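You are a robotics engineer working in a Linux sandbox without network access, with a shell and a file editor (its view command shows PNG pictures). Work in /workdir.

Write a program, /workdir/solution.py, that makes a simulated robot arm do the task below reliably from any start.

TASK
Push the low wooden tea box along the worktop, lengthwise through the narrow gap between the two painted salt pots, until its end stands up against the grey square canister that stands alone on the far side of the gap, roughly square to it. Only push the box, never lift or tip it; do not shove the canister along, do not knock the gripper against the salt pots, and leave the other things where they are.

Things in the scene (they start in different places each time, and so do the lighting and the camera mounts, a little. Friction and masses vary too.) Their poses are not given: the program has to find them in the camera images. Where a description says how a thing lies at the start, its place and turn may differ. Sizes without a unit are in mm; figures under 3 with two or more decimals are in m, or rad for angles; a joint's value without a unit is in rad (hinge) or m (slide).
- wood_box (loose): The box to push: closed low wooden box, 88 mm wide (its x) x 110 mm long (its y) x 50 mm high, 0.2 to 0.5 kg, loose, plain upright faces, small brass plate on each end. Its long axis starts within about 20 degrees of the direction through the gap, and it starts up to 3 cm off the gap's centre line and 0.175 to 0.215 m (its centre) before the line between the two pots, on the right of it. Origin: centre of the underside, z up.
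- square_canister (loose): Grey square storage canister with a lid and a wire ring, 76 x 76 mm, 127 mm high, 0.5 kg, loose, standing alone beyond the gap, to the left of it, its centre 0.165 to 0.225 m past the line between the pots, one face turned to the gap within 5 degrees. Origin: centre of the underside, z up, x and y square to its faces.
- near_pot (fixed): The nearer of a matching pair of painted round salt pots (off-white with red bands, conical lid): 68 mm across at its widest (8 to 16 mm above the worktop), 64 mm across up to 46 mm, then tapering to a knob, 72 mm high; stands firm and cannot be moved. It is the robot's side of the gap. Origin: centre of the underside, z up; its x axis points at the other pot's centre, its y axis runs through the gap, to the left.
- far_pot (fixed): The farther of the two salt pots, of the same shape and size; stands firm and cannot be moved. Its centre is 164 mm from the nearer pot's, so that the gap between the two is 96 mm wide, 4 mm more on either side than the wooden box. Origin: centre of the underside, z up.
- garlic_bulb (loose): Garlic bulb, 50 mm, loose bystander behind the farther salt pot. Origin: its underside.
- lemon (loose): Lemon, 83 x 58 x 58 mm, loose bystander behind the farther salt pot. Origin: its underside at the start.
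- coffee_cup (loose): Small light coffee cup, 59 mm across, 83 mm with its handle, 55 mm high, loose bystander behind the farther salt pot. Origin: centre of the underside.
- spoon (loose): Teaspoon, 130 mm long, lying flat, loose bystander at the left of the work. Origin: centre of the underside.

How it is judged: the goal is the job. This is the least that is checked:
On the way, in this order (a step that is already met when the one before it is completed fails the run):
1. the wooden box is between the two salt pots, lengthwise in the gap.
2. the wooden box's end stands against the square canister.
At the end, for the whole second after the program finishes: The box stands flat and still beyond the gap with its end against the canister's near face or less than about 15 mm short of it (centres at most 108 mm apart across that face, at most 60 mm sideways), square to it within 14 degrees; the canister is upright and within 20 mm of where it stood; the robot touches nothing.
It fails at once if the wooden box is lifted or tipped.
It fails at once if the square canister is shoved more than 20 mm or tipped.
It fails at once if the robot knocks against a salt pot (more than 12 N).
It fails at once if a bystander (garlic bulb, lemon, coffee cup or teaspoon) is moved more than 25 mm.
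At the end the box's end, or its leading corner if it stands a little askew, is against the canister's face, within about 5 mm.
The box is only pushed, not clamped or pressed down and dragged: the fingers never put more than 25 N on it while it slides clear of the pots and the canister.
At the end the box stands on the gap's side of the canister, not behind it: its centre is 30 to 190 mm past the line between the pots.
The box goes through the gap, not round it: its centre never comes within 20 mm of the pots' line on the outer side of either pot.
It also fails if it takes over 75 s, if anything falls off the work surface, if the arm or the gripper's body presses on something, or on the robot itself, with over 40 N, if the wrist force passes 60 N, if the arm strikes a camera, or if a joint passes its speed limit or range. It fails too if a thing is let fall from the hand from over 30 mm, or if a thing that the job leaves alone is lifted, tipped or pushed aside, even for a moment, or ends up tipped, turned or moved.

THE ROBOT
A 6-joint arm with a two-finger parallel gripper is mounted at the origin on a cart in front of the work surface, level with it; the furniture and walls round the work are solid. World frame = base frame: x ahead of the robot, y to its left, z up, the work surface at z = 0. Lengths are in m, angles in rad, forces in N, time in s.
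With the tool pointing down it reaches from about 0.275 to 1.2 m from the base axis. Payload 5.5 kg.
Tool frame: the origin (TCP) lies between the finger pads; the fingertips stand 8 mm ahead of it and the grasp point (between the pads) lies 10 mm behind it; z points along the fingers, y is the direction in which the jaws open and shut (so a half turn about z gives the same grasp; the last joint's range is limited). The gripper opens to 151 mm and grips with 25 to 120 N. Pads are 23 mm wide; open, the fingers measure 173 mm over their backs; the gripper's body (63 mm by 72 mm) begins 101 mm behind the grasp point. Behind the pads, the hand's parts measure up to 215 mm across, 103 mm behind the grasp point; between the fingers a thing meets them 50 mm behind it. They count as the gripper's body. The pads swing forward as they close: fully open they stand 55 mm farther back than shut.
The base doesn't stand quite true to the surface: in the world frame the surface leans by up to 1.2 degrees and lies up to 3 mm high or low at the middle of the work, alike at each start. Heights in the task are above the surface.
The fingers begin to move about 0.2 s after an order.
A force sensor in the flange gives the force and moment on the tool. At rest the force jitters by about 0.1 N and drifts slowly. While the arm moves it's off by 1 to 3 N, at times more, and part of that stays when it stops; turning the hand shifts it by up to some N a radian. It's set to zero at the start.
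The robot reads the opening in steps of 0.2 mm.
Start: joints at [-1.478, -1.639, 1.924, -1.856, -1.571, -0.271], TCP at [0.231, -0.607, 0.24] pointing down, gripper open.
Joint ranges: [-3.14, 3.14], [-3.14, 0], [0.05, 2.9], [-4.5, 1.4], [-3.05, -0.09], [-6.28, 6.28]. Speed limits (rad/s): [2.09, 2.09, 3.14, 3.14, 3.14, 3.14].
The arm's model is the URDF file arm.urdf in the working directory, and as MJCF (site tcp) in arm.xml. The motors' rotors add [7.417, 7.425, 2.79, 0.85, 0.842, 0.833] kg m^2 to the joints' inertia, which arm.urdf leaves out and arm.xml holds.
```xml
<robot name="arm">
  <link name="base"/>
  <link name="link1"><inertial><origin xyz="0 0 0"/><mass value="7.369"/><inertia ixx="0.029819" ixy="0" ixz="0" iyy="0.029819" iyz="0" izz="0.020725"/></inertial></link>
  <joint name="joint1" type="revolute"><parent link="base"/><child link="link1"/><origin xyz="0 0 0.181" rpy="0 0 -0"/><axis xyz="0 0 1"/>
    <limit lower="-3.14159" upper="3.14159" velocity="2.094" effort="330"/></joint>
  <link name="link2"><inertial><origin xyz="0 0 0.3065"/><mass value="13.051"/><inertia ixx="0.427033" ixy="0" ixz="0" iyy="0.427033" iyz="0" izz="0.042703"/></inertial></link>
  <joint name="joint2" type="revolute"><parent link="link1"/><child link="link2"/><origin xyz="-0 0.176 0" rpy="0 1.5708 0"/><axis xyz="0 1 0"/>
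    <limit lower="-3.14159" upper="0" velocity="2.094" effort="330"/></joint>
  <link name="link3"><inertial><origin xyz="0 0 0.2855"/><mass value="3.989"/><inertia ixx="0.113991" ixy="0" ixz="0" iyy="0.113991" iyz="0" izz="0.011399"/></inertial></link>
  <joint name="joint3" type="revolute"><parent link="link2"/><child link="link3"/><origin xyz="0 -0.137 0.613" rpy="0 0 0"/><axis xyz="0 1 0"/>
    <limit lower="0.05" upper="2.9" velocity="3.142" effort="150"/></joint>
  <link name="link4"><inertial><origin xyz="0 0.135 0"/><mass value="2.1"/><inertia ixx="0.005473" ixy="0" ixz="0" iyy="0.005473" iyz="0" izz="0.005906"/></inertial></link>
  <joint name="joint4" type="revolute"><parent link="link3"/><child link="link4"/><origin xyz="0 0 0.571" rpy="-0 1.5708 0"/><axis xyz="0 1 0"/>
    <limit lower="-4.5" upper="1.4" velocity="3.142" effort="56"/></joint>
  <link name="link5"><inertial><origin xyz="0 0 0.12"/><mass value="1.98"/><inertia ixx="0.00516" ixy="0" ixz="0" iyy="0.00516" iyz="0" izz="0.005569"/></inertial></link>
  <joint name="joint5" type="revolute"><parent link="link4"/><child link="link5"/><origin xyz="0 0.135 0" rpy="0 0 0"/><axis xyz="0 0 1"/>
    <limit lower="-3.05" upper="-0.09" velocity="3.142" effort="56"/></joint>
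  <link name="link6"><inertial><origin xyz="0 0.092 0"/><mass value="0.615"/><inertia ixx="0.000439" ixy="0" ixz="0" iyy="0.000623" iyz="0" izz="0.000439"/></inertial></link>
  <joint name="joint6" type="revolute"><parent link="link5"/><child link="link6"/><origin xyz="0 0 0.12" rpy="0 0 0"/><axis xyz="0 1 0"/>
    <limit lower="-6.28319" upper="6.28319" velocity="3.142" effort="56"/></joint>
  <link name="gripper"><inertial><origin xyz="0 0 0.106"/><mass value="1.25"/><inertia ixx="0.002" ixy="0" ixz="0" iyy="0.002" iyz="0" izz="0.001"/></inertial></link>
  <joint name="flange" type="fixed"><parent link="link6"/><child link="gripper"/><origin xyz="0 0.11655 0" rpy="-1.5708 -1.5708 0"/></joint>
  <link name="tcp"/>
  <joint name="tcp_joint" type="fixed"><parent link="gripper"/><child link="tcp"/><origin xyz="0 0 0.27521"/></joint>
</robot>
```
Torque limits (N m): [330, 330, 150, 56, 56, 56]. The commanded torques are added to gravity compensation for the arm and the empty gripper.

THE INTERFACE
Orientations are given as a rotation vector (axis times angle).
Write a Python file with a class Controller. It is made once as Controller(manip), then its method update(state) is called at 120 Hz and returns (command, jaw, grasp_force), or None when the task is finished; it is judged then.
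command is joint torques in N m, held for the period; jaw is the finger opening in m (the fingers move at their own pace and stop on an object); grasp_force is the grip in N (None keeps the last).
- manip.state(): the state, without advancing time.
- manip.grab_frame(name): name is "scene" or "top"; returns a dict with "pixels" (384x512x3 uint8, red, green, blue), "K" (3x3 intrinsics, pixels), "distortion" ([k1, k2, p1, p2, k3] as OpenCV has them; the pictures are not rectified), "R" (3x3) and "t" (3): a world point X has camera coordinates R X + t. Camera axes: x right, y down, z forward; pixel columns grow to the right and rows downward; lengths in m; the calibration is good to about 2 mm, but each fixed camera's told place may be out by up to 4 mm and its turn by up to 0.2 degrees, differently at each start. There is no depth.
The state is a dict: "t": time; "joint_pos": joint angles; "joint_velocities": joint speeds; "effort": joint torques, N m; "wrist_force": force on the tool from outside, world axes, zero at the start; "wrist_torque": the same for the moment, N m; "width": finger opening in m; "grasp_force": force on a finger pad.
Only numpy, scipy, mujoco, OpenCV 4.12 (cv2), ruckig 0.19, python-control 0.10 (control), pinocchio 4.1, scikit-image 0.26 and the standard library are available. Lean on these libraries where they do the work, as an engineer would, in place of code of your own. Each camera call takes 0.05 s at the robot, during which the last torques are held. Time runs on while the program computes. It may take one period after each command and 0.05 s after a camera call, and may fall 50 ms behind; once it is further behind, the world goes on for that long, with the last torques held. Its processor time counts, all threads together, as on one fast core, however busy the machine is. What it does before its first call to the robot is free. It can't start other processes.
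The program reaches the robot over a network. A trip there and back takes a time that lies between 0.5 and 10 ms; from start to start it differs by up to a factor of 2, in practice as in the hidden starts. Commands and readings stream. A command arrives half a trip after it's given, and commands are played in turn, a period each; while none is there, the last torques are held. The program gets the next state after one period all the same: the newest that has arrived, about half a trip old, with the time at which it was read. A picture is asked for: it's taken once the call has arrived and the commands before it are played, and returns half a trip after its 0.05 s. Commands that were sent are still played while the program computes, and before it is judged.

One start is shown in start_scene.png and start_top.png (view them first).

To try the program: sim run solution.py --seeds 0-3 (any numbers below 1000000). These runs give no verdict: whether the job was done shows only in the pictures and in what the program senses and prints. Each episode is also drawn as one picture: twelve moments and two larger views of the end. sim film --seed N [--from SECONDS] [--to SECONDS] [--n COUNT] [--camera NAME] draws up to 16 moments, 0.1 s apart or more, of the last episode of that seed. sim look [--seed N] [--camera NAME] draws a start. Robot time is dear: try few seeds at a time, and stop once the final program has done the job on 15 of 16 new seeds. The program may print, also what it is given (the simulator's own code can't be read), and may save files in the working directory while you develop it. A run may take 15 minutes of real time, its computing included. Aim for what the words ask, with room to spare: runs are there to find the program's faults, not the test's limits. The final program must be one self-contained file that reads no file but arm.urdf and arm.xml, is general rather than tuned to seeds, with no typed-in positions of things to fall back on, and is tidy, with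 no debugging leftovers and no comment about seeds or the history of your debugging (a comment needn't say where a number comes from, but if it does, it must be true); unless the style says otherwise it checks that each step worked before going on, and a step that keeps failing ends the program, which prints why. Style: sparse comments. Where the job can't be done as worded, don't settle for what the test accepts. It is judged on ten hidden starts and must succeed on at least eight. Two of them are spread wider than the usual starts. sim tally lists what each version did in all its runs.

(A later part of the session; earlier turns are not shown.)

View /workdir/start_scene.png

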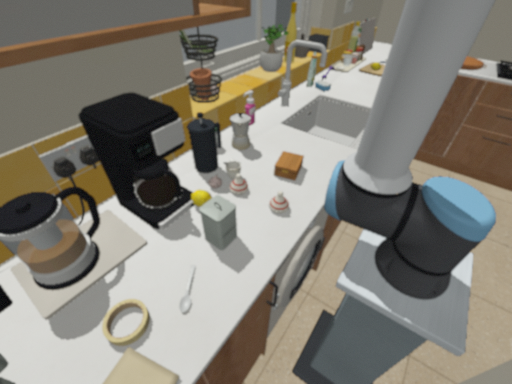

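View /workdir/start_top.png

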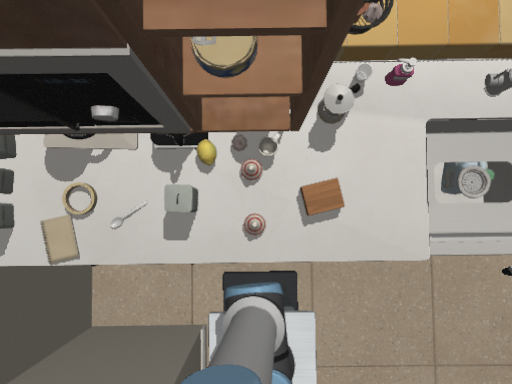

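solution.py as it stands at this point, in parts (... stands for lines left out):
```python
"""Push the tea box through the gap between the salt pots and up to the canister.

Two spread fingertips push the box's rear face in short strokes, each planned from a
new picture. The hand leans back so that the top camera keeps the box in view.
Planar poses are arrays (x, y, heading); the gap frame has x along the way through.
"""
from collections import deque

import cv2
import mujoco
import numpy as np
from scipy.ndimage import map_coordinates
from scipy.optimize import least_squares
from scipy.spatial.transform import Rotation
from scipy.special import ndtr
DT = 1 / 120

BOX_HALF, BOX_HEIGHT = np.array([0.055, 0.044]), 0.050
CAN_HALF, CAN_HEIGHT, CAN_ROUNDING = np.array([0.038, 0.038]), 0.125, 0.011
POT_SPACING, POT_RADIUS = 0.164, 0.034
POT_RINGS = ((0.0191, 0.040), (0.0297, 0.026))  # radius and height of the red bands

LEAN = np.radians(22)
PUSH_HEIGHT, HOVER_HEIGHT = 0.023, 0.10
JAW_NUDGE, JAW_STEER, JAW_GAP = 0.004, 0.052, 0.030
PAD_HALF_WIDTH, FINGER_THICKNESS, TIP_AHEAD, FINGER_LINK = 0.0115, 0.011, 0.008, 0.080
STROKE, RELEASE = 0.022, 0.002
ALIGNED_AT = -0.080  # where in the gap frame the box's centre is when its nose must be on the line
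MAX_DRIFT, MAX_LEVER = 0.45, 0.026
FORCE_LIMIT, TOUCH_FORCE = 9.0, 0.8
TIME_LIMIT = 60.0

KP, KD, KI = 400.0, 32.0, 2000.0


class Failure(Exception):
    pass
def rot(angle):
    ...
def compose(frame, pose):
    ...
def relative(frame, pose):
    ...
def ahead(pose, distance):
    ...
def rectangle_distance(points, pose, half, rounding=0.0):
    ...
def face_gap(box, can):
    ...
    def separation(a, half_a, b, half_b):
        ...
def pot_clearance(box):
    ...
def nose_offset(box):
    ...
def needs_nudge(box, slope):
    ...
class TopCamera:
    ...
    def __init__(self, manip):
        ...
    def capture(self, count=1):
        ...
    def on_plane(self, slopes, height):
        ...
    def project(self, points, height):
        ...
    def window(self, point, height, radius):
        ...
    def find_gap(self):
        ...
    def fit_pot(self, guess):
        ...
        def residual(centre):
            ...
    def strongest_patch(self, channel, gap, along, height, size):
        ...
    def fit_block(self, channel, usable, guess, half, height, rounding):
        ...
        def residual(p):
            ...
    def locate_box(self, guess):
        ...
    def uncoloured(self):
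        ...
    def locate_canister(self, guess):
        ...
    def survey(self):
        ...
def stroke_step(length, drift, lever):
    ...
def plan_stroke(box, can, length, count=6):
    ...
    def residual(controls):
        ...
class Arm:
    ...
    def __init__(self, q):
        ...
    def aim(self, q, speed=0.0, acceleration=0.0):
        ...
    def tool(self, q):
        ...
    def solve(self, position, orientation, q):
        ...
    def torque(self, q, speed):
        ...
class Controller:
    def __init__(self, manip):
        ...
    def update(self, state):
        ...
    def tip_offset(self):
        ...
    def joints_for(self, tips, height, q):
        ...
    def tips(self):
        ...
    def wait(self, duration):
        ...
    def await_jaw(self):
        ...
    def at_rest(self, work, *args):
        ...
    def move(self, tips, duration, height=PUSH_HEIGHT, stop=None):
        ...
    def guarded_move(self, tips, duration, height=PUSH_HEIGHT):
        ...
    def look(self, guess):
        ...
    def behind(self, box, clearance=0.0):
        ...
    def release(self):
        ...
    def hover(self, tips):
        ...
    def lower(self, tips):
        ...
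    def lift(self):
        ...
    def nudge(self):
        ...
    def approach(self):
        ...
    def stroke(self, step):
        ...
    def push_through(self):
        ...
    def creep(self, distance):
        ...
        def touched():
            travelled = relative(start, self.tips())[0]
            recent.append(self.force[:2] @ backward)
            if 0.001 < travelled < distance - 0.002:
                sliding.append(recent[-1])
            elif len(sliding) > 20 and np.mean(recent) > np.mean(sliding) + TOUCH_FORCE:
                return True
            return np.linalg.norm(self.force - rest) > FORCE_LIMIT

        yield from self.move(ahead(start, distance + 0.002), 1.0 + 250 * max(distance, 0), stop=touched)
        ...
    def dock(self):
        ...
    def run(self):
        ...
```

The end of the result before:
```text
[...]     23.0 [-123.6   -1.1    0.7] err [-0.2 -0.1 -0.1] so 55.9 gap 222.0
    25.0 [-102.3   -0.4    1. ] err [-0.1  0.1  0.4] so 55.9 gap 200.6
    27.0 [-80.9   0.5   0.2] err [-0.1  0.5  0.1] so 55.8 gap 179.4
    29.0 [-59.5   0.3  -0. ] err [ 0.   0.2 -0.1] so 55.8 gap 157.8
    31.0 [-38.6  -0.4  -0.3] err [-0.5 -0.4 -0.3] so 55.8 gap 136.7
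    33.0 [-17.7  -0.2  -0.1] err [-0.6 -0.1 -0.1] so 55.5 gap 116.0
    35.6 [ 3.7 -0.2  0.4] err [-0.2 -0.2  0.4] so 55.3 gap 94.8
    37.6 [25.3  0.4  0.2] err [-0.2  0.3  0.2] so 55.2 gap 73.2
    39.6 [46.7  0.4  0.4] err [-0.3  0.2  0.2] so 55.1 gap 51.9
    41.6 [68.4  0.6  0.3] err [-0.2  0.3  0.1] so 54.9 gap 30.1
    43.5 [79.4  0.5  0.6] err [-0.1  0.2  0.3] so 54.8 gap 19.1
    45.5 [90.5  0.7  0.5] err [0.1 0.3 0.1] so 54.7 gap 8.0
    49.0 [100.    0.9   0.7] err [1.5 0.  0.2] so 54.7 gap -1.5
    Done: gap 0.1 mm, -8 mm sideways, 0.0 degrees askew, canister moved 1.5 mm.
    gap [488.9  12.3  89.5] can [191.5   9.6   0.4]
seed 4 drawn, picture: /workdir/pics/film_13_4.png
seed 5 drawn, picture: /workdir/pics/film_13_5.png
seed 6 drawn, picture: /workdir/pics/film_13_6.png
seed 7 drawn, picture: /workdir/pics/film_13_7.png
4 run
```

```bash
cd /workdir; sim film --seed 7 --from 2.5 --to 11 --n 12 --camera top; python3 - <<'E'
import pickle,glob,numpy as np,solution as S,cv2
ims=[]
import subprocess
for i in range(-4,0):
    d=pickle.load(open(sorted(glob.glob('data/r_*'))[i],'rb'));T=d['log'][-1,0]
    subprocess.run(['python3','plot.py',str(i),str(T-9),str(T-1)]);ims.append(cv2.imread('pics/P.png')[300:600]);print(d['gap'])
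cv2.imwrite('pics/P.png',np.vstack(ims))
E
```

View /workdir/pics/film_13_7.png

View /workdir/pics/P.png

```text
picture: /workdir/pics/part_0_7.png
[ 0.47898135 -0.10761345  1.58327085]
[ 0.49460302 -0.08205892  1.50052464]
[ 0.48776597 -0.13941202  1.62298048]
[0.4888565  0.01233121 1.56267679]
```

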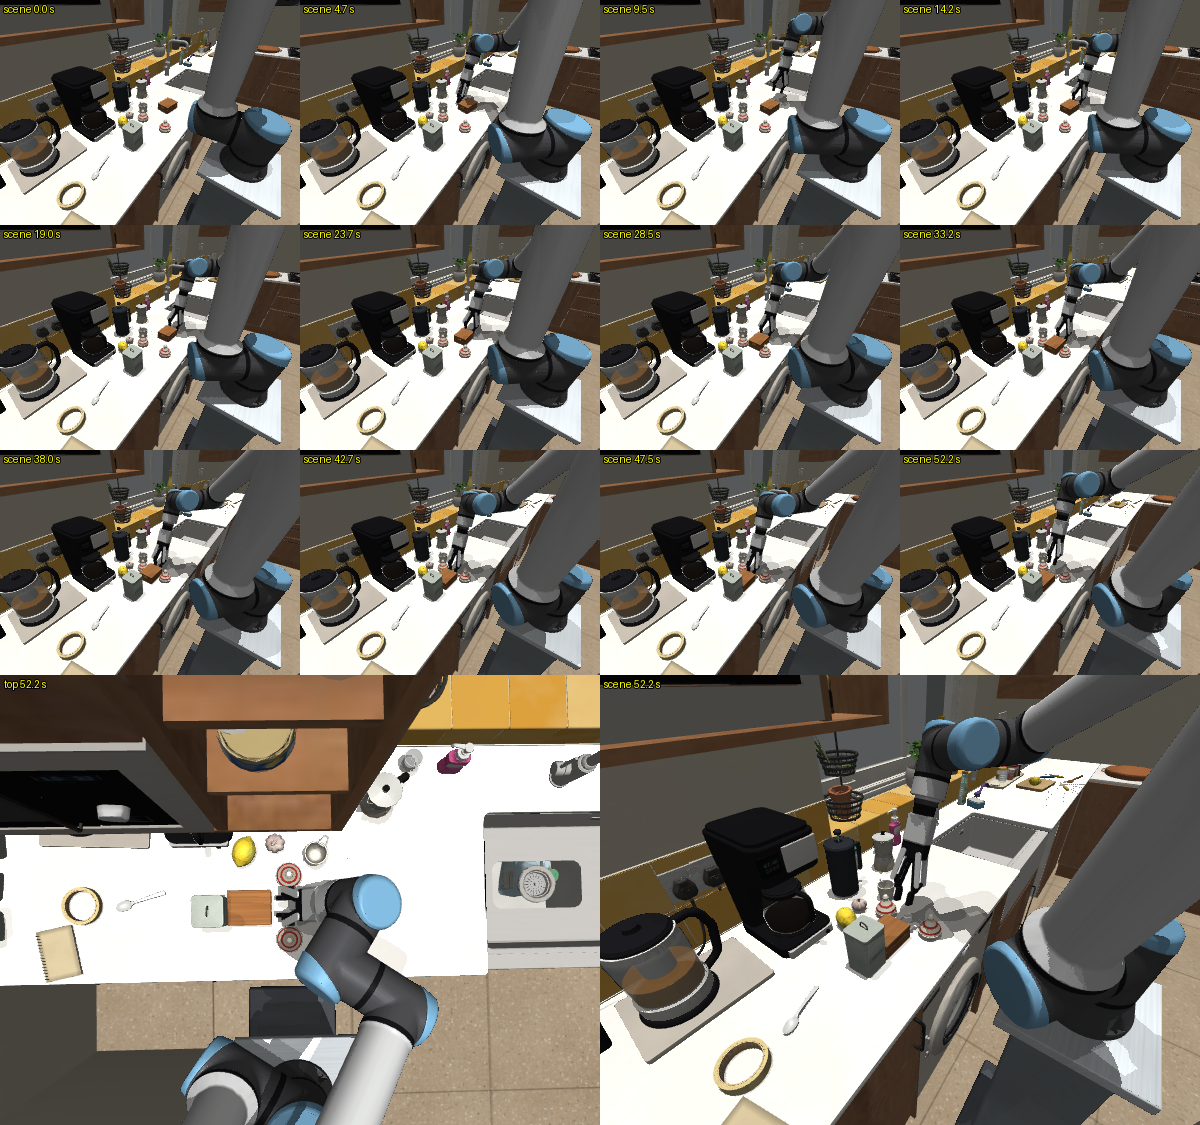

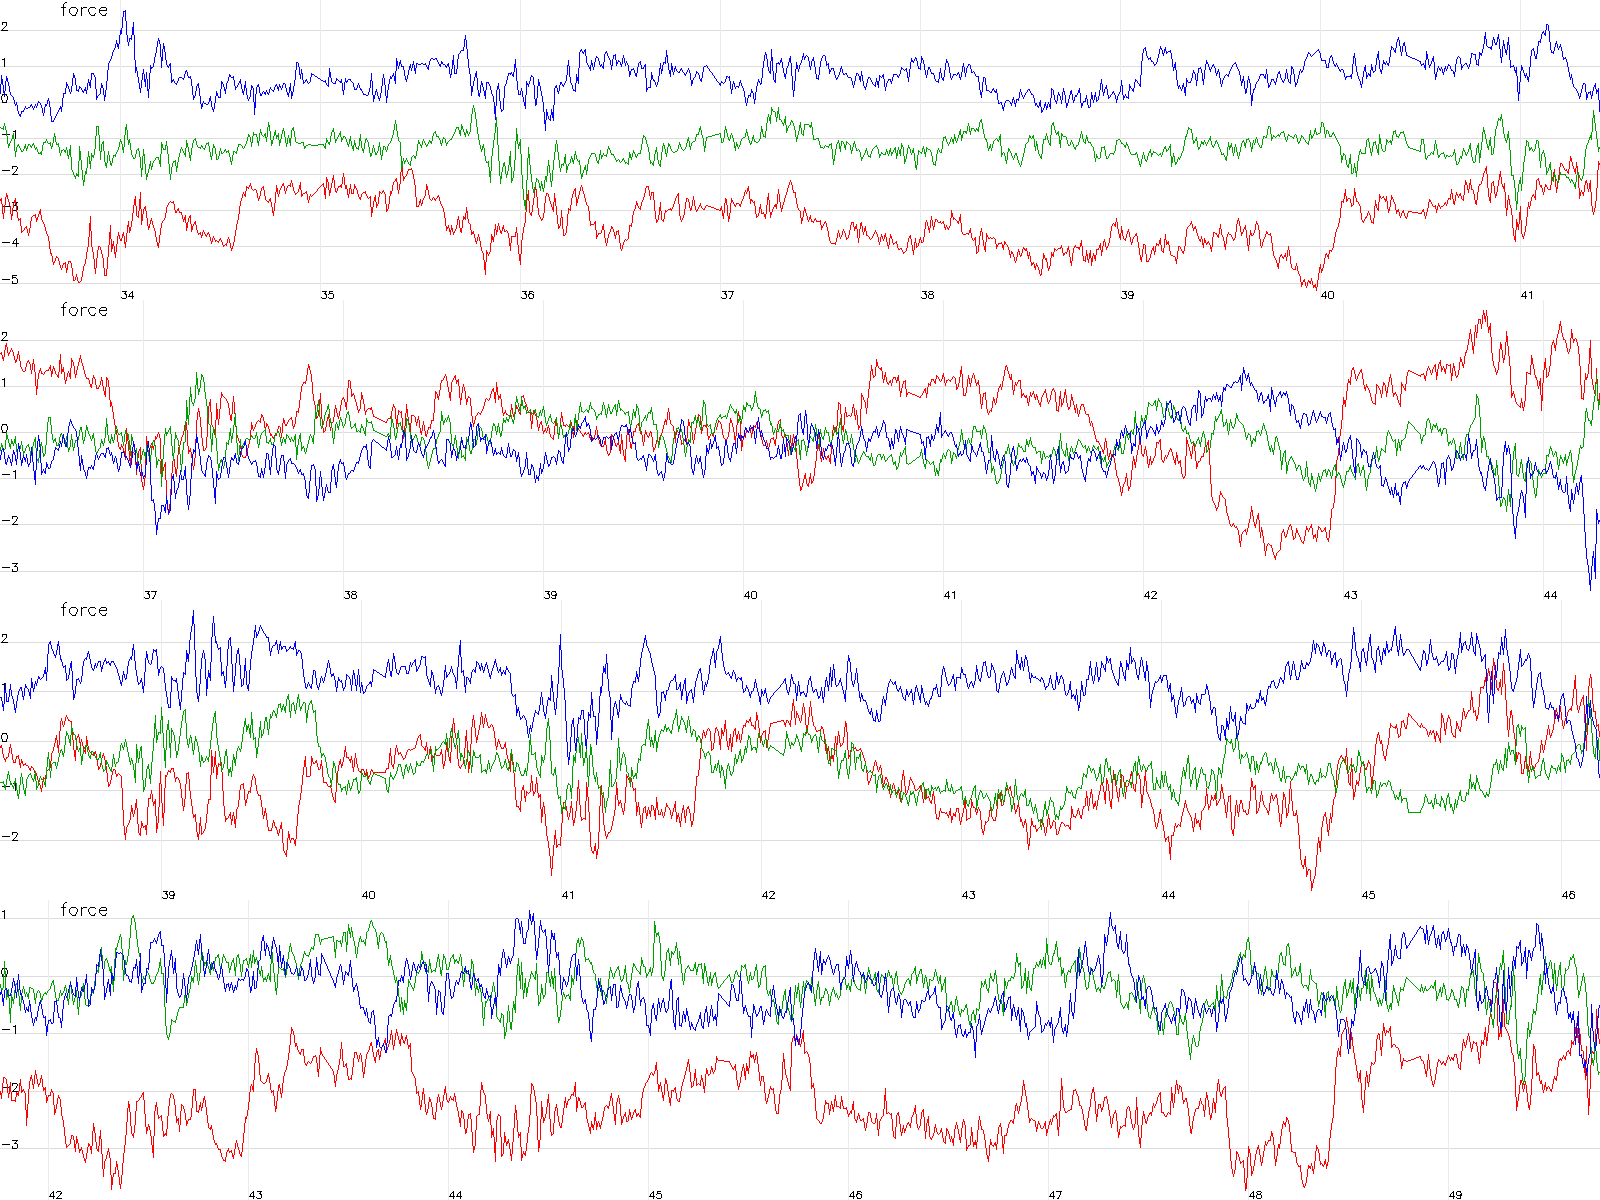

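View /workdir/pics/part_0_7.png

```bash
cd /workdir; sed -i 's/0.023, 0.10$/0.023, 0.085/; s/TIME_LIMIT = 60.0/TIME_LIMIT = 62.0/' solution.py; sed -n '15,40p;255,500p' solution.py
```

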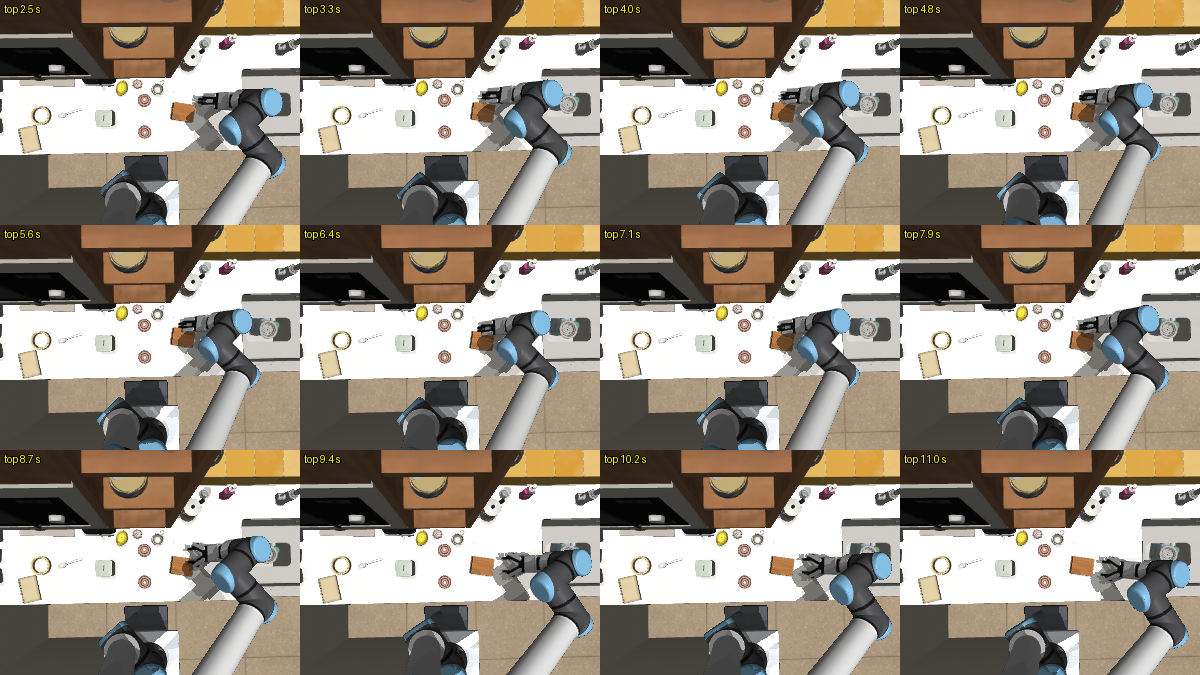

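```text
from scipy.special import ndtr

DT = 1 / 120

BOX_HALF, BOX_HEIGHT = np.array([0.055, 0.044]), 0.050
CAN_HALF, CAN_HEIGHT, CAN_ROUNDING = np.array([0.038, 0.038]), 0.125, 0.011
POT_SPACING, POT_RADIUS = 0.164, 0.034
POT_RINGS = ((0.0191, 0.040), (0.0297, 0.026))  # radius and height of the red bands

LEAN = np.radians(22)
PUSH_HEIGHT, HOVER_HEIGHT = 0.023, 0.085
JAW_NUDGE, JAW_STEER, JAW_GAP = 0.004, 0.052, 0.030
PAD_HALF_WIDTH, FINGER_THICKNESS, TIP_AHEAD, FINGER_LINK = 0.0115, 0.011, 0.008, 0.080
STROKE, RELEASE = 0.022, 0.002
ALIGNED_AT = -0.080  # where in the gap frame the box's centre is when its nose must be on the line
MAX_DRIFT, MAX_LEVER = 0.45, 0.026
FORCE_LIMIT, TOUCH_FORCE = 9.0, 0.8
TIME_LIMIT = 62.0

KP, KD, KI = 400.0, 32.0, 2000.0


class Failure(Exception):
    pass


            errors.append((pose[1] - swing, pose[1] + swing - 2 * BOX_HALF[0] * np.sin(heading)))
        return np.r_[(weights * errors).ravel(), controls / limits]

    limits = np.tile([MAX_DRIFT, MAX_LEVER], count)
    controls = least_squares(residual, 0 * limits, bounds=(-limits, limits), x_scale=limits,
                             ftol=1e-3, max_nfev=12).x
    return stroke_step(length, *controls[:2])


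class Arm:
    """Kinematics and a computed-torque joint servo."""

    def __init__(self, q):
        self.model = mujoco.MjModel.from_xml_path("arm.xml")
        self.data = mujoco.MjData(self.model)
        self.site = self.model.site("tcp").id
        self.integral = np.zeros(6)
        self.aim(q)

    def aim(self, q, speed=0.0, acceleration=0.0):
        self.target, self.speed, self.acceleration = np.array(q), speed, acceleration

    def tool(self, q):
        self.data.qpos[:] = q
        mujoco.mj_kinematics(self.model, self.data)
        mujoco.mj_comPos(self.model, self.data)
        return self.data.site_xpos[self.site].copy(), self.data.site_xmat[self.site].reshape(3, 3).copy()

    def solve(self, position, orientation, q):
        jacobian = np.zeros((6, 6))
        for _ in range(50):
            p, R = self.tool(q)
            error = np.r_[position - p, Rotation.from_matrix(orientation @ R.T).as_rotvec()]
            if np.linalg.norm(error) < 1e-6:
                return q
            mujoco.mj_jacSite(self.model, self.data, jacobian[:3], jacobian[3:], self.site)
            step = np.linalg.solve(jacobian, error)
            q = q + step / max(1.0, np.abs(step).max() / 0.3)
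        raise Failure("a pose is out of the arm's reach")

    def torque(self, q, speed):
        error = self.target - q
        self.integral = np.clip(self.integral + KI * error * DT, -5.0, 5.0)
        self.tool(q)
        mujoco.mj_crb(self.model, self.data)
        wanted = self.acceleration + KP * error + KD * (self.speed - speed) + self.integral
        torque = np.zeros(6)
        mujoco.mj_mulM(self.model, self.data, torque, wanted)
        return torque


class Controller:
    def __init__(self, manip):
        self.manip = manip
        self.state = manip.state()
        self.arm = Arm(self.state["joint_pos"])
        self.jaw = JAW_STEER
        self.force = np.zeros(3)
        self.coasting = False
        self.retreat = None  # the way clear of the box while the fingers are down
        self.standoff = BOX_HALF[0]  # box centre to fingertips in contact; absorbs the camera's offset
        self.steps = self.run()

    def update(self, state):
        self.state = state
        self.force += 0.25 * (np.asarray(state["wrist_force"]) - self.force)
        try:
            next(self.steps)
        except StopIteration:
            return None
        torque = np.zeros(6) if self.coasting else self.arm.torque(state["joint_pos"], state["joint_velocities"])
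        return torque, self.jaw, 25.0

    def tip_offset(self):
        """The middle of the fingertips' leading edges in the tool frame."""
        swing = FINGER_LINK - np.sqrt(FINGER_LINK ** 2 - (self.jaw / 2) ** 2)
        return np.array([-PAD_HALF_WIDTH, 0.0, TIP_AHEAD - swing])

    def joints_for(self, tips, height, q):
        orientation = Rotation.from_euler("ZYX", [tips[2] + np.pi, LEAN, np.pi]).as_matrix()
        return self.arm.solve(np.r_[tips[:2], height] - orientation @ self.tip_offset(), orientation, q)

    def tips(self):
        p, R = self.arm.tool(self.state["joint_pos"])
        return np.array([*(p + R @ self.tip_offset())[:2], np.arctan2(-R[1, 0], -R[0, 0])])

    def wait(self, duration):
        end = self.state["t"] + duration
        while self.state["t"] < end:
            yield

    def await_jaw(self):
        deadline = self.state["t"] + 3.0
        while abs(self.state["width"] - self.jaw) > 0.002:
            if self.state["t"] > deadline:
                raise Failure("the fingers do not reach their opening")
            yield

    def at_rest(self, work, *args):
        """Do slow work with zero torque held, so that the resting arm stays put."""
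        self.coasting = True
        yield
        self.coasting = False
        result = work(*args)
        yield from self.wait(0.001)
        yield from self.wait(0.05)
        return result

    def move(self, tips, duration, height=PUSH_HEIGHT, stop=None):
        """Minimum-jerk joint move; returns True if stop() cut it short."""
        start = self.arm.target
        span = self.joints_for(tips, height, start) - start
        yield
        t0 = self.state["t"]
        while (u := (self.state["t"] - t0) / duration) < 1:
            if stop and stop():
                self.arm.aim(self.state["joint_pos"])
                return True
            self.arm.aim(start + span * u ** 3 * (10 - 15 * u + 6 * u * u),
                         span * 30 * (u * (1 - u)) ** 2 / duration,
                         span * 60 * u * (1 - u) * (1 - 2 * u) / duration ** 2)
            yield
        self.arm.aim(start + span)
        return False

    def guarded_move(self, tips, duration, height=PUSH_HEIGHT):
        rest = self.force.copy()
        if (yield from self.move(tips, duration, height, lambda: np.linalg.norm(self.force - rest) > FORCE_LIMIT)):
            raise Failure("the fingers met something that does not give")

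    def look(self, guess):
        for turn in (0.0, -0.25, 0.25):
            yield from self.at_rest(self.camera.capture)
            box, fit = yield from self.at_rest(self.camera.locate_box, guess + (0, 0, turn))
            if fit > 0.75:
                return box
        raise Failure("lost sight of the box")

    def behind(self, box, clearance=0.0):
        return ahead(box, -self.standoff - clearance)

    def release(self):
        """Back off the box; returns where the fingertips had got to."""
        yield from self.wait(0.05)
        tips = self.tips()
        yield from self.move(ahead(tips, -RELEASE), 0.25)
        yield from self.wait(0.15)
        return tips

    def hover(self, tips):
        distance = np.linalg.norm(tips[:2] - self.tips()[:2])
        yield from self.move(tips, 0.9 + 4 * distance, HOVER_HEIGHT)
        yield from self.wait(0.1)

    def lower(self, tips):
        self.retreat = (0.0, 0.0, 0.0)
        yield from self.guarded_move(tips, 1.2)

    def lift(self):
        """Step away from the box before rising, so as not to drag it upward."""
        if self.retreat is not None:
            clear = compose(self.tips(), self.retreat)
            yield from self.move(clear, 0.5)
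            yield from self.move(clear, 0.9, HOVER_HEIGHT)
            self.retreat = None

    def nudge(self):
        """Push the box's long side toward the centre line with the back of a finger."""
        self.jaw = JAW_NUDGE
        box = relative(self.gap, self.box)
        side = np.sign(nose_offset(box))
        contact = np.array([np.clip(0.018 + 0.05 * side * box[2], 0.0, 0.04),
                            side * (BOX_HALF[1] + FINGER_THICKNESS + JAW_NUDGE / 2), 0.0])
        away = np.array([0.0, side * 0.015, 0.0])
        goal = ahead(self.gap, box[0])
        yield from self.hover(compose(self.box, contact + away))
        yield from self.await_jaw()
        yield from self.lower(compose(self.box, contact + away))
        self.retreat = away / 2
        yield from self.guarded_move(compose(goal, contact), 2.0)
        yield from self.lift()
        self.jaw = JAW_STEER
        yield from self.hover(self.behind(goal, 0.03))
        self.box = yield from self.look(goal)

    def approach(self):
        """Set the fingers down behind the box and step forward until it is seen to move."""
        for _ in range(2):
            if needs_nudge(relative(self.gap, self.box), 0.22):
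                yield from self.nudge()
        yield from self.hover(self.behind(self.box, 0.03))
        yield from self.await_jaw()
        start = yield from self.look(self.box)
        yield from self.lower(self.behind(start, 0.03))
        self.retreat = (-0.012, 0.0, 0.0)
        yield from self.guarded_move(self.behind(start, 0.011), 0.8)
        for clearance in np.arange(0.007, -0.020, -0.0035):
            yield from self.guarded_move(self.behind(start, clearance), 0.3)
            tips = yield from self.release()
            self.box = yield from self.look(start)
            if relative(start, self.box)[0] > 0.0015:
                self.standoff = -relative(self.box, tips)[0]
                return
        raise Failure("the box does not move when pushed")

    def stroke(self, step):
        """Push the box by step, let go of it, and see where it is."""
        start, goal = self.box, compose(self.box, step)
        yield from self.guarded_move(self.behind(start), 0.35)
        yield from self.guarded_move(self.behind(goal), 0.9)
        tips = yield from self.release()
        self.box = yield from self.look(goal)
        if relative(start, self.box)[0] < 0.3 * step[0]:
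            raise Failure("the box does not follow the fingers")
        self.standoff += 0.5 * (-relative(self.box, tips)[0] - self.standoff)

    def push_through(self):
        can = relative(self.gap, self.can)
        while (room := face_gap(self.box, self.can) - 0.008) > 0.003:
            if self.state["t"] > TIME_LIMIT:
                raise Failure("out of time")
            box = relative(self.gap, self.box)
            if needs_nudge(box, 0.4):
                yield from self.lift()
                yield from self.approach()
                continue
            if box[0] > -0.03 and self.jaw != JAW_GAP:
                yield from self.move(self.behind(self.box, 0.005), 0.3)
                self.jaw = JAW_GAP
                yield from self.await_jaw()
            step = yield from self.at_rest(plan_stroke, box, can, room / np.ceil(room / STROKE))
            if pot_clearance(compose(box, step)) < -0.003:
                raise Failure("the box cannot be lined up with the gap")
            yield from self.stroke(step)

    def creep(self, distance):
        """Push slowly on until the force rises above that of the sliding box."""
        start = self.behind(self.box)
        yield from self.guarded_move(start, 0.35)
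        backward = -rot(start[2])[:, 0]
        rest, sliding, recent = self.force.copy(), [], deque(maxlen=10)

        def touched():
            travelled = relative(start, self.tips())[0]
            recent.append(self.force[:2] @ backward)
            if 0.001 < travelled < distance - 0.002:
```

```bash
cd /workdir; python3 - <<'E'
s=open('solution.py').read()
def rep(a,b):
    global s
    assert s.count(a)==1,a
    s=s.replace(a,b)
rep("        yield from self.wait(0.001)\n","        yield\n")
rep('''    def guarded_move(self, tips, duration, height=PUSH_HEIGHT):
        rest = self.force.copy()
        if (yield from self.move(tips, duration, height, lambda: np.linalg.norm(self.force - rest) > FORCE_LIMIT)):
''','''    def force_guard(self):
        rest = self.force.copy()
        return lambda: np.linalg.norm(self.force - rest) > FORCE_LIMIT

    def guarded_move(self, tips, duration):
        if (yield from self.move(tips, duration, stop=self.force_guard())):
''')
rep('''        """Push the box by step, let go of it, and see where it is."""
        start, goal = self.box, compose(self.box, step)
        yield from self.guarded_move(self.behind(start), 0.35)
        yield from self.guarded_move(self.behind(goal), 0.9)
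''','''        """Push the box by step, let go of it and look; returns whether it followed."""
        start, goal = self.box, compose(self.box, step)
        overloaded = self.force_guard()
        blocked = ((yield from self.move(self.behind(start), 0.35, stop=overloaded))
                   or (yield from self.move(self.behind(goal), 0.9, stop=overloaded)))
''')
rep('''        if relative(start, self.box)[0] < 0.3 * step[0]:
            raise Failure("the box does not follow the fingers")
        self.standoff += 0.5 * (-relative(self.box, tips)[0] - self.standoff)
''','''        if blocked or relative(start, self.box)[0] < 0.3 * step[0]:
            return False
        self.standoff += 0.5 * (-relative(self.box, tips)[0] - self.standoff)
        return True
''')
rep("""        while (room :=""","""        stalls = 0
        while (room :=""")
rep("""            yield from self.stroke(step)
""","""            stalls = 0 if (yield from self.stroke(step)) else stalls + 1
            if stalls == 3:
                raise Failure("the box is stuck")
""")
rep("rest, sliding, recent = self.force.copy(), [], deque(maxlen=10)","overloaded, sliding, recent = self.force_guard(), [], deque(maxlen=10)")
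rep("            return np.linalg.norm(self.force - rest) > FORCE_LIMIT\n\n        yield from self.move(ahead","            return overloaded()\n\n        yield from self.move(ahead")
rep("new picture. The hand","new picture; a box that starts far off line is first nudged in from the side.\nThe hand")
open('solution.py','w').write(s)
import pickle,glob,numpy as np
from scipy.signal import lfilter
for f in sorted(glob.glob('data/r_*')):
    L=pickle.load(open(f,'rb'))['log'];F=lfilter([.25],[1,-.75],L[:,31:34],axis=0)[L[:,0]>3.2]
    print(max(np.linalg.norm(F[k:]-F[:-k],axis=1).max() for k in range(1,150,3)))
E
OMP_NUM_THREADS=1 python3 mock.py | grep -c Done; sim run solution.py --seeds 100-103
```

```text
4.971122708668608
3.5944505911392732
5.252816131278401
3.9363415258956933
3.5382868727201586
40
seed 100: ran (47.43 s)
  peaks (forces smoothed over 0.04 s; joint_speed as a share of its limit): {'wrist_N': 1.73, 'joint_speed': 0.23}
  printed:
    Done: gap -0.3 mm, 6 mm sideways, -0.5 degrees askew, canister moved 0.3 mm.
seed 101: ran (44.13 s)
  peaks (forces smoothed over 0.04 s; joint_speed as a share of its limit): {'wrist_N': 3.02, 'joint_speed': 0.2}
  printed:
    Done: gap -0.7 mm, 2 mm sideways, -1.0 degrees askew, canister moved 1.8 mm.
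seed 102: ran (50.6 s)
  peaks (forces smoothed over 0.04 s; joint_speed as a share of its limit): {'wrist_N': 2.82, 'joint_speed': 0.21}
  printed:
    Done: gap -1.0 mm, 23 mm sideways, -0.3 degrees askew, canister moved 0.4 mm.
seed 103: ran (44.13 s)
  peaks (forces smoothed over 0.04 s; joint_speed as a share of its limit): {'wrist_N': 2.03, 'joint_speed': 0.21}
  printed:
    Done: gap -0.6 mm, -12 mm sideways, -0.1 degrees askew, canister moved 0.3 mm.
seed 100 drawn, picture: /workdir/pics/film_17_100.png
seed 101 drawn, picture: /workdir/pics/film_17_101.png
seed 102 drawn, picture: /workdir/pics/film_17_102.png
seed 103 drawn, picture: /workdir/pics/film_17_103.png
4 run
```

```bash
cd /workdir; sim run solution.py --seeds 104-107; sim run solution.py --seeds 108-111
```

```text
seed 104: ran (43.68 s)
  peaks (forces smoothed over 0.04 s; joint_speed as a share of its limit): {'wrist_N': 1.91, 'joint_speed': 0.2}
  printed:
    Done: gap -0.5 mm, 12 mm sideways, -0.5 degrees askew, canister moved 0.4 mm.
seed 105: ran (39.91 s)
  peaks (forces smoothed over 0.04 s; joint_speed as a share of its limit): {'wrist_N': 1.0, 'joint_speed': 0.19}
  printed:
    Done: gap -0.5 mm, -13 mm sideways, -0.5 degrees askew, canister moved 0.2 mm.
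seed 106: ran (44.63 s)
  peaks (forces smoothed over 0.04 s; joint_speed as a share of its limit): {'wrist_N': 1.85, 'joint_speed': 0.25}
  printed:
    Done: gap -0.2 mm, 8 mm sideways, -0.6 degrees askew, canister moved 0.6 mm.
seed 107: ran (42.57 s)
  peaks (forces smoothed over 0.04 s; joint_speed as a share of its limit): {'wrist_N': 1.92, 'joint_speed': 0.19}
  printed:
    Done: gap -1.0 mm, -6 mm sideways, -0.3 degrees askew, canister moved 1.1 mm.
seed 104 drawn, picture: /workdir/pics/film_21_104.png
seed 105 drawn, picture: /workdir/pics/film_21_105.png
seed 106 drawn, picture: /workdir/pics/film_21_106.png
seed 107 drawn, picture: /workdir/pics/film_21_107.png
4 run
seed 108: ran (41.55 s)
  peaks (forces smoothed over 0.04 s; joint_speed as a share of its limit): {'wrist_N': 2.04, 'joint_speed': 0.18}
  printed:
    Done: gap -0.3 mm, -11 mm sideways, 0.8 degrees askew, canister moved 1.3 mm.
seed 109: ran (41.65 s)
  peaks (forces smoothed over 0.04 s; joint_speed as a share of its limit): {'wrist_N': 1.9, 'joint_speed': 0.18}
  printed:
    Done: gap 0.2 mm, 16 mm sideways, 0.2 degrees askew, canister moved 0.3 mm.
seed 110: ran (45.44 s)
  peaks (forces smoothed over 0.04 s; joint_speed as a share of its limit): {'wrist_N': 1.46, 'joint_speed': 0.21}
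  printed:
    Done: gap -0.6 mm, -13 mm sideways, 0.2 degrees askew, canister moved 0.2 mm.
seed 111: ran (45.71 s)
  peaks (forces smoothed over 0.04 s; joint_speed as a share of its limit): {'wrist_N': 2.04, 'joint_speed': 0.19}
  printed:
    Done: gap -0.5 mm, -6 mm sideways, 0.2 degrees askew, canister moved 0.3 mm.
seed 108 drawn, picture: /workdir/pics/film_25_108.png
seed 109 drawn, picture: /workdir/pics/film_25_109.png
seed 110 drawn, picture: /workdir/pics/film_25_110.png
seed 111 drawn, picture: /workdir/pics/film_25_111.png
4 run
```

```bash
cd /workdir; sim run solution.py --seeds 112-115; python3 - <<'E'
import cv2,glob,numpy as np
A=[];B=[]
for s in range(100,116):
    im=cv2.imread(glob.glob(f'pics/film_*_{s}.png')[0])
    a=cv2.resize(im[790:1010,130:450],None,fx=1.4,fy=1.4,interpolation=cv2.INTER_CUBIC);cv2.putText(a,str(s),(5,300),0,.7,(0,0,255),2);A.append(a)
    B.append(np.hstack([cv2.resize(im[70:160,105:215],None,fx=2,fy=2,interpolation=cv2.INTER_CUBIC),im[675+140:675+320,600+210:600+430]]))
g=lambda L:np.vstack([np.hstack(L[i:i+4]) for i in range(0,16,4)])
cv2.imwrite('pics/ends.png',np.vstack([g(A)[:,:1760],g(B)]))
E
sim tally
```

View /workdir/pics/ends.png

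```text
seed 112: ran (50.22 s)
  peaks (forces smoothed over 0.04 s; joint_speed as a share of its limit): {'wrist_N': 1.14, 'joint_speed': 0.15}
  printed:
    Done: gap 0.4 mm, 19 mm sideways, 0.3 degrees askew, canister moved 0.1 mm.
seed 113: ran (47.48 s)
  peaks (forces smoothed over 0.04 s; joint_speed as a share of its limit): {'wrist_N': 1.95, 'joint_speed': 0.16}
  printed:
    Done: gap -0.5 mm, -3 mm sideways, 0.0 degrees askew, canister moved 0.1 mm.
seed 114: ran (52.51 s)
  peaks (forces smoothed over 0.04 s; joint_speed as a share of its limit): {'wrist_N': 3.09, 'joint_speed': 0.22}
  printed:
    Done: gap -1.5 mm, 15 mm sideways, -0.4 degrees askew, canister moved 0.7 mm.
seed 115: ran (41.78 s)
  peaks (forces smoothed over 0.04 s; joint_speed as a share of its limit): {'wrist_N': 2.09, 'joint_speed': 0.19}
  printed:
    Done: gap -0.6 mm, 2 mm sideways, -0.7 degrees askew, canister moved 0.1 mm.
seed 112 drawn, picture: /workdir/pics/film_29_112.png
seed 113 drawn, picture: /workdir/pics/film_29_113.png
seed 114 drawn, picture: /workdir/pics/film_29_114.png
seed 115 drawn, picture: /workdir/pics/film_29_115.png
4 run
version 1, grab.py: 8 runs, on seeds 0-7; peak wrist force 0 N, highest fall 0 mm, largest shift of a thing to be left alone 0 mm
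version 2, dev.py: 1 runs, on seeds 3; peak wrist force 3 N, highest fall 0 mm, largest shift of a thing to be left alone 2 mm
version 3, dev.py: 4 runs, on seeds 4-7; peak wrist force 3 N, highest fall 0 mm, largest shift of a thing to be left alone 1 mm
version 4, solution.py as it stands: 16 runs, on seeds 100-115; peak wrist force 3 N, highest fall 0 mm, largest shift of a thing to be left alone 1 mm
```

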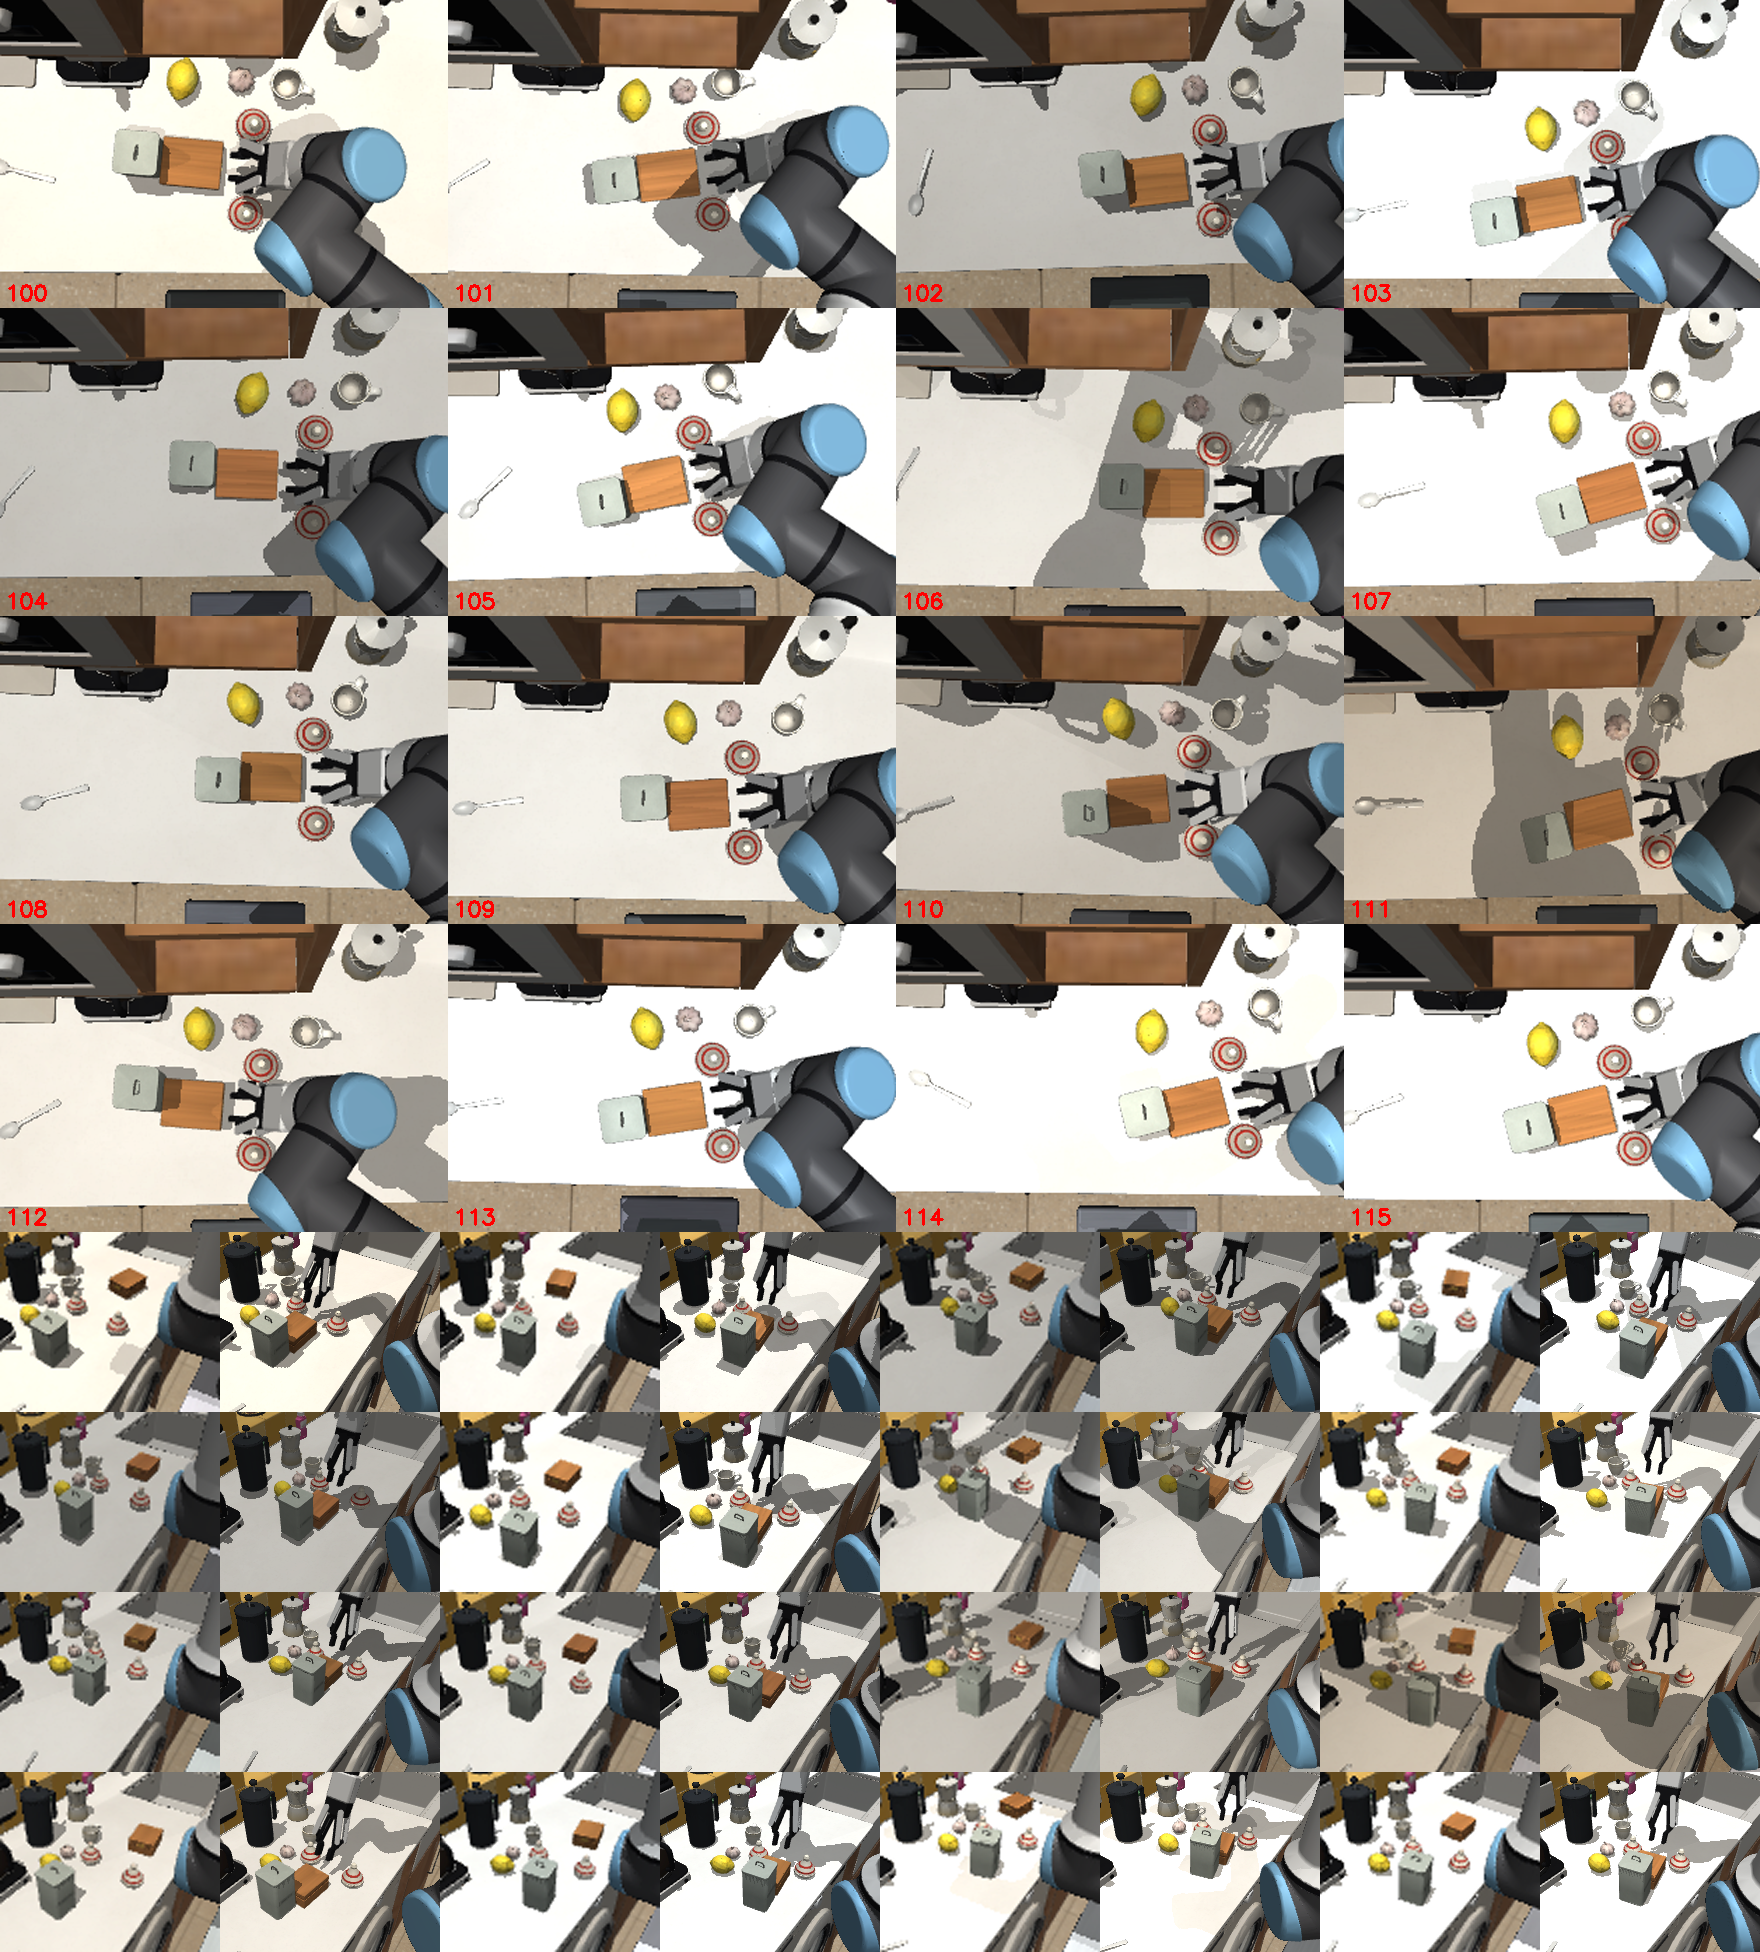

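```bash
cd /workdir; mkdir -p dev; mv grab.py view.py view2.py calib.py offline.py tail.py plot.py dev.py mock.py dbg.py data dev/; rm -rf __pycache__; head -9 solution.py; grep -n "print\|open(\|#" solution.py; ls
```

```text
"""Push the tea box through the gap between the salt pots and up to the canister.

Two spread fingertips push the box's rear face in short strokes, each planned from a
new picture; a box that starts far off line is first nudged in from the side.
The hand leans back so that the top camera keeps the box in view.
Planar poses are arrays (x, y, heading); the gap frame has x along the way through.
"""
from collections import deque

23:POT_RINGS = ((0.0191, 0.040), (0.0297, 0.026))  # radius and height of the red bands
30:ALIGNED_AT = -0.080  # where in the gap frame the box's centre is when its nose must be on the line
181:        # Each outline pixel is scaled by the face just inside it, which cancels grain and shadows.
315:        self.retreat = None  # the way clear of the box while the fingers are down
316:        self.standoff = BOX_HALF[0]  # box centre to fingertips in contact; absorbs the camera's offset
535:                print(f"Done: gap {1e3 * distance:.1f} mm, {1e3 * sideways:.0f} mm sideways, "
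549:            print(f"Giving up: {failure}.")
arm.urdf
arm.xml
dev
pics
solution.py
start_scene.png
start_top.png
```

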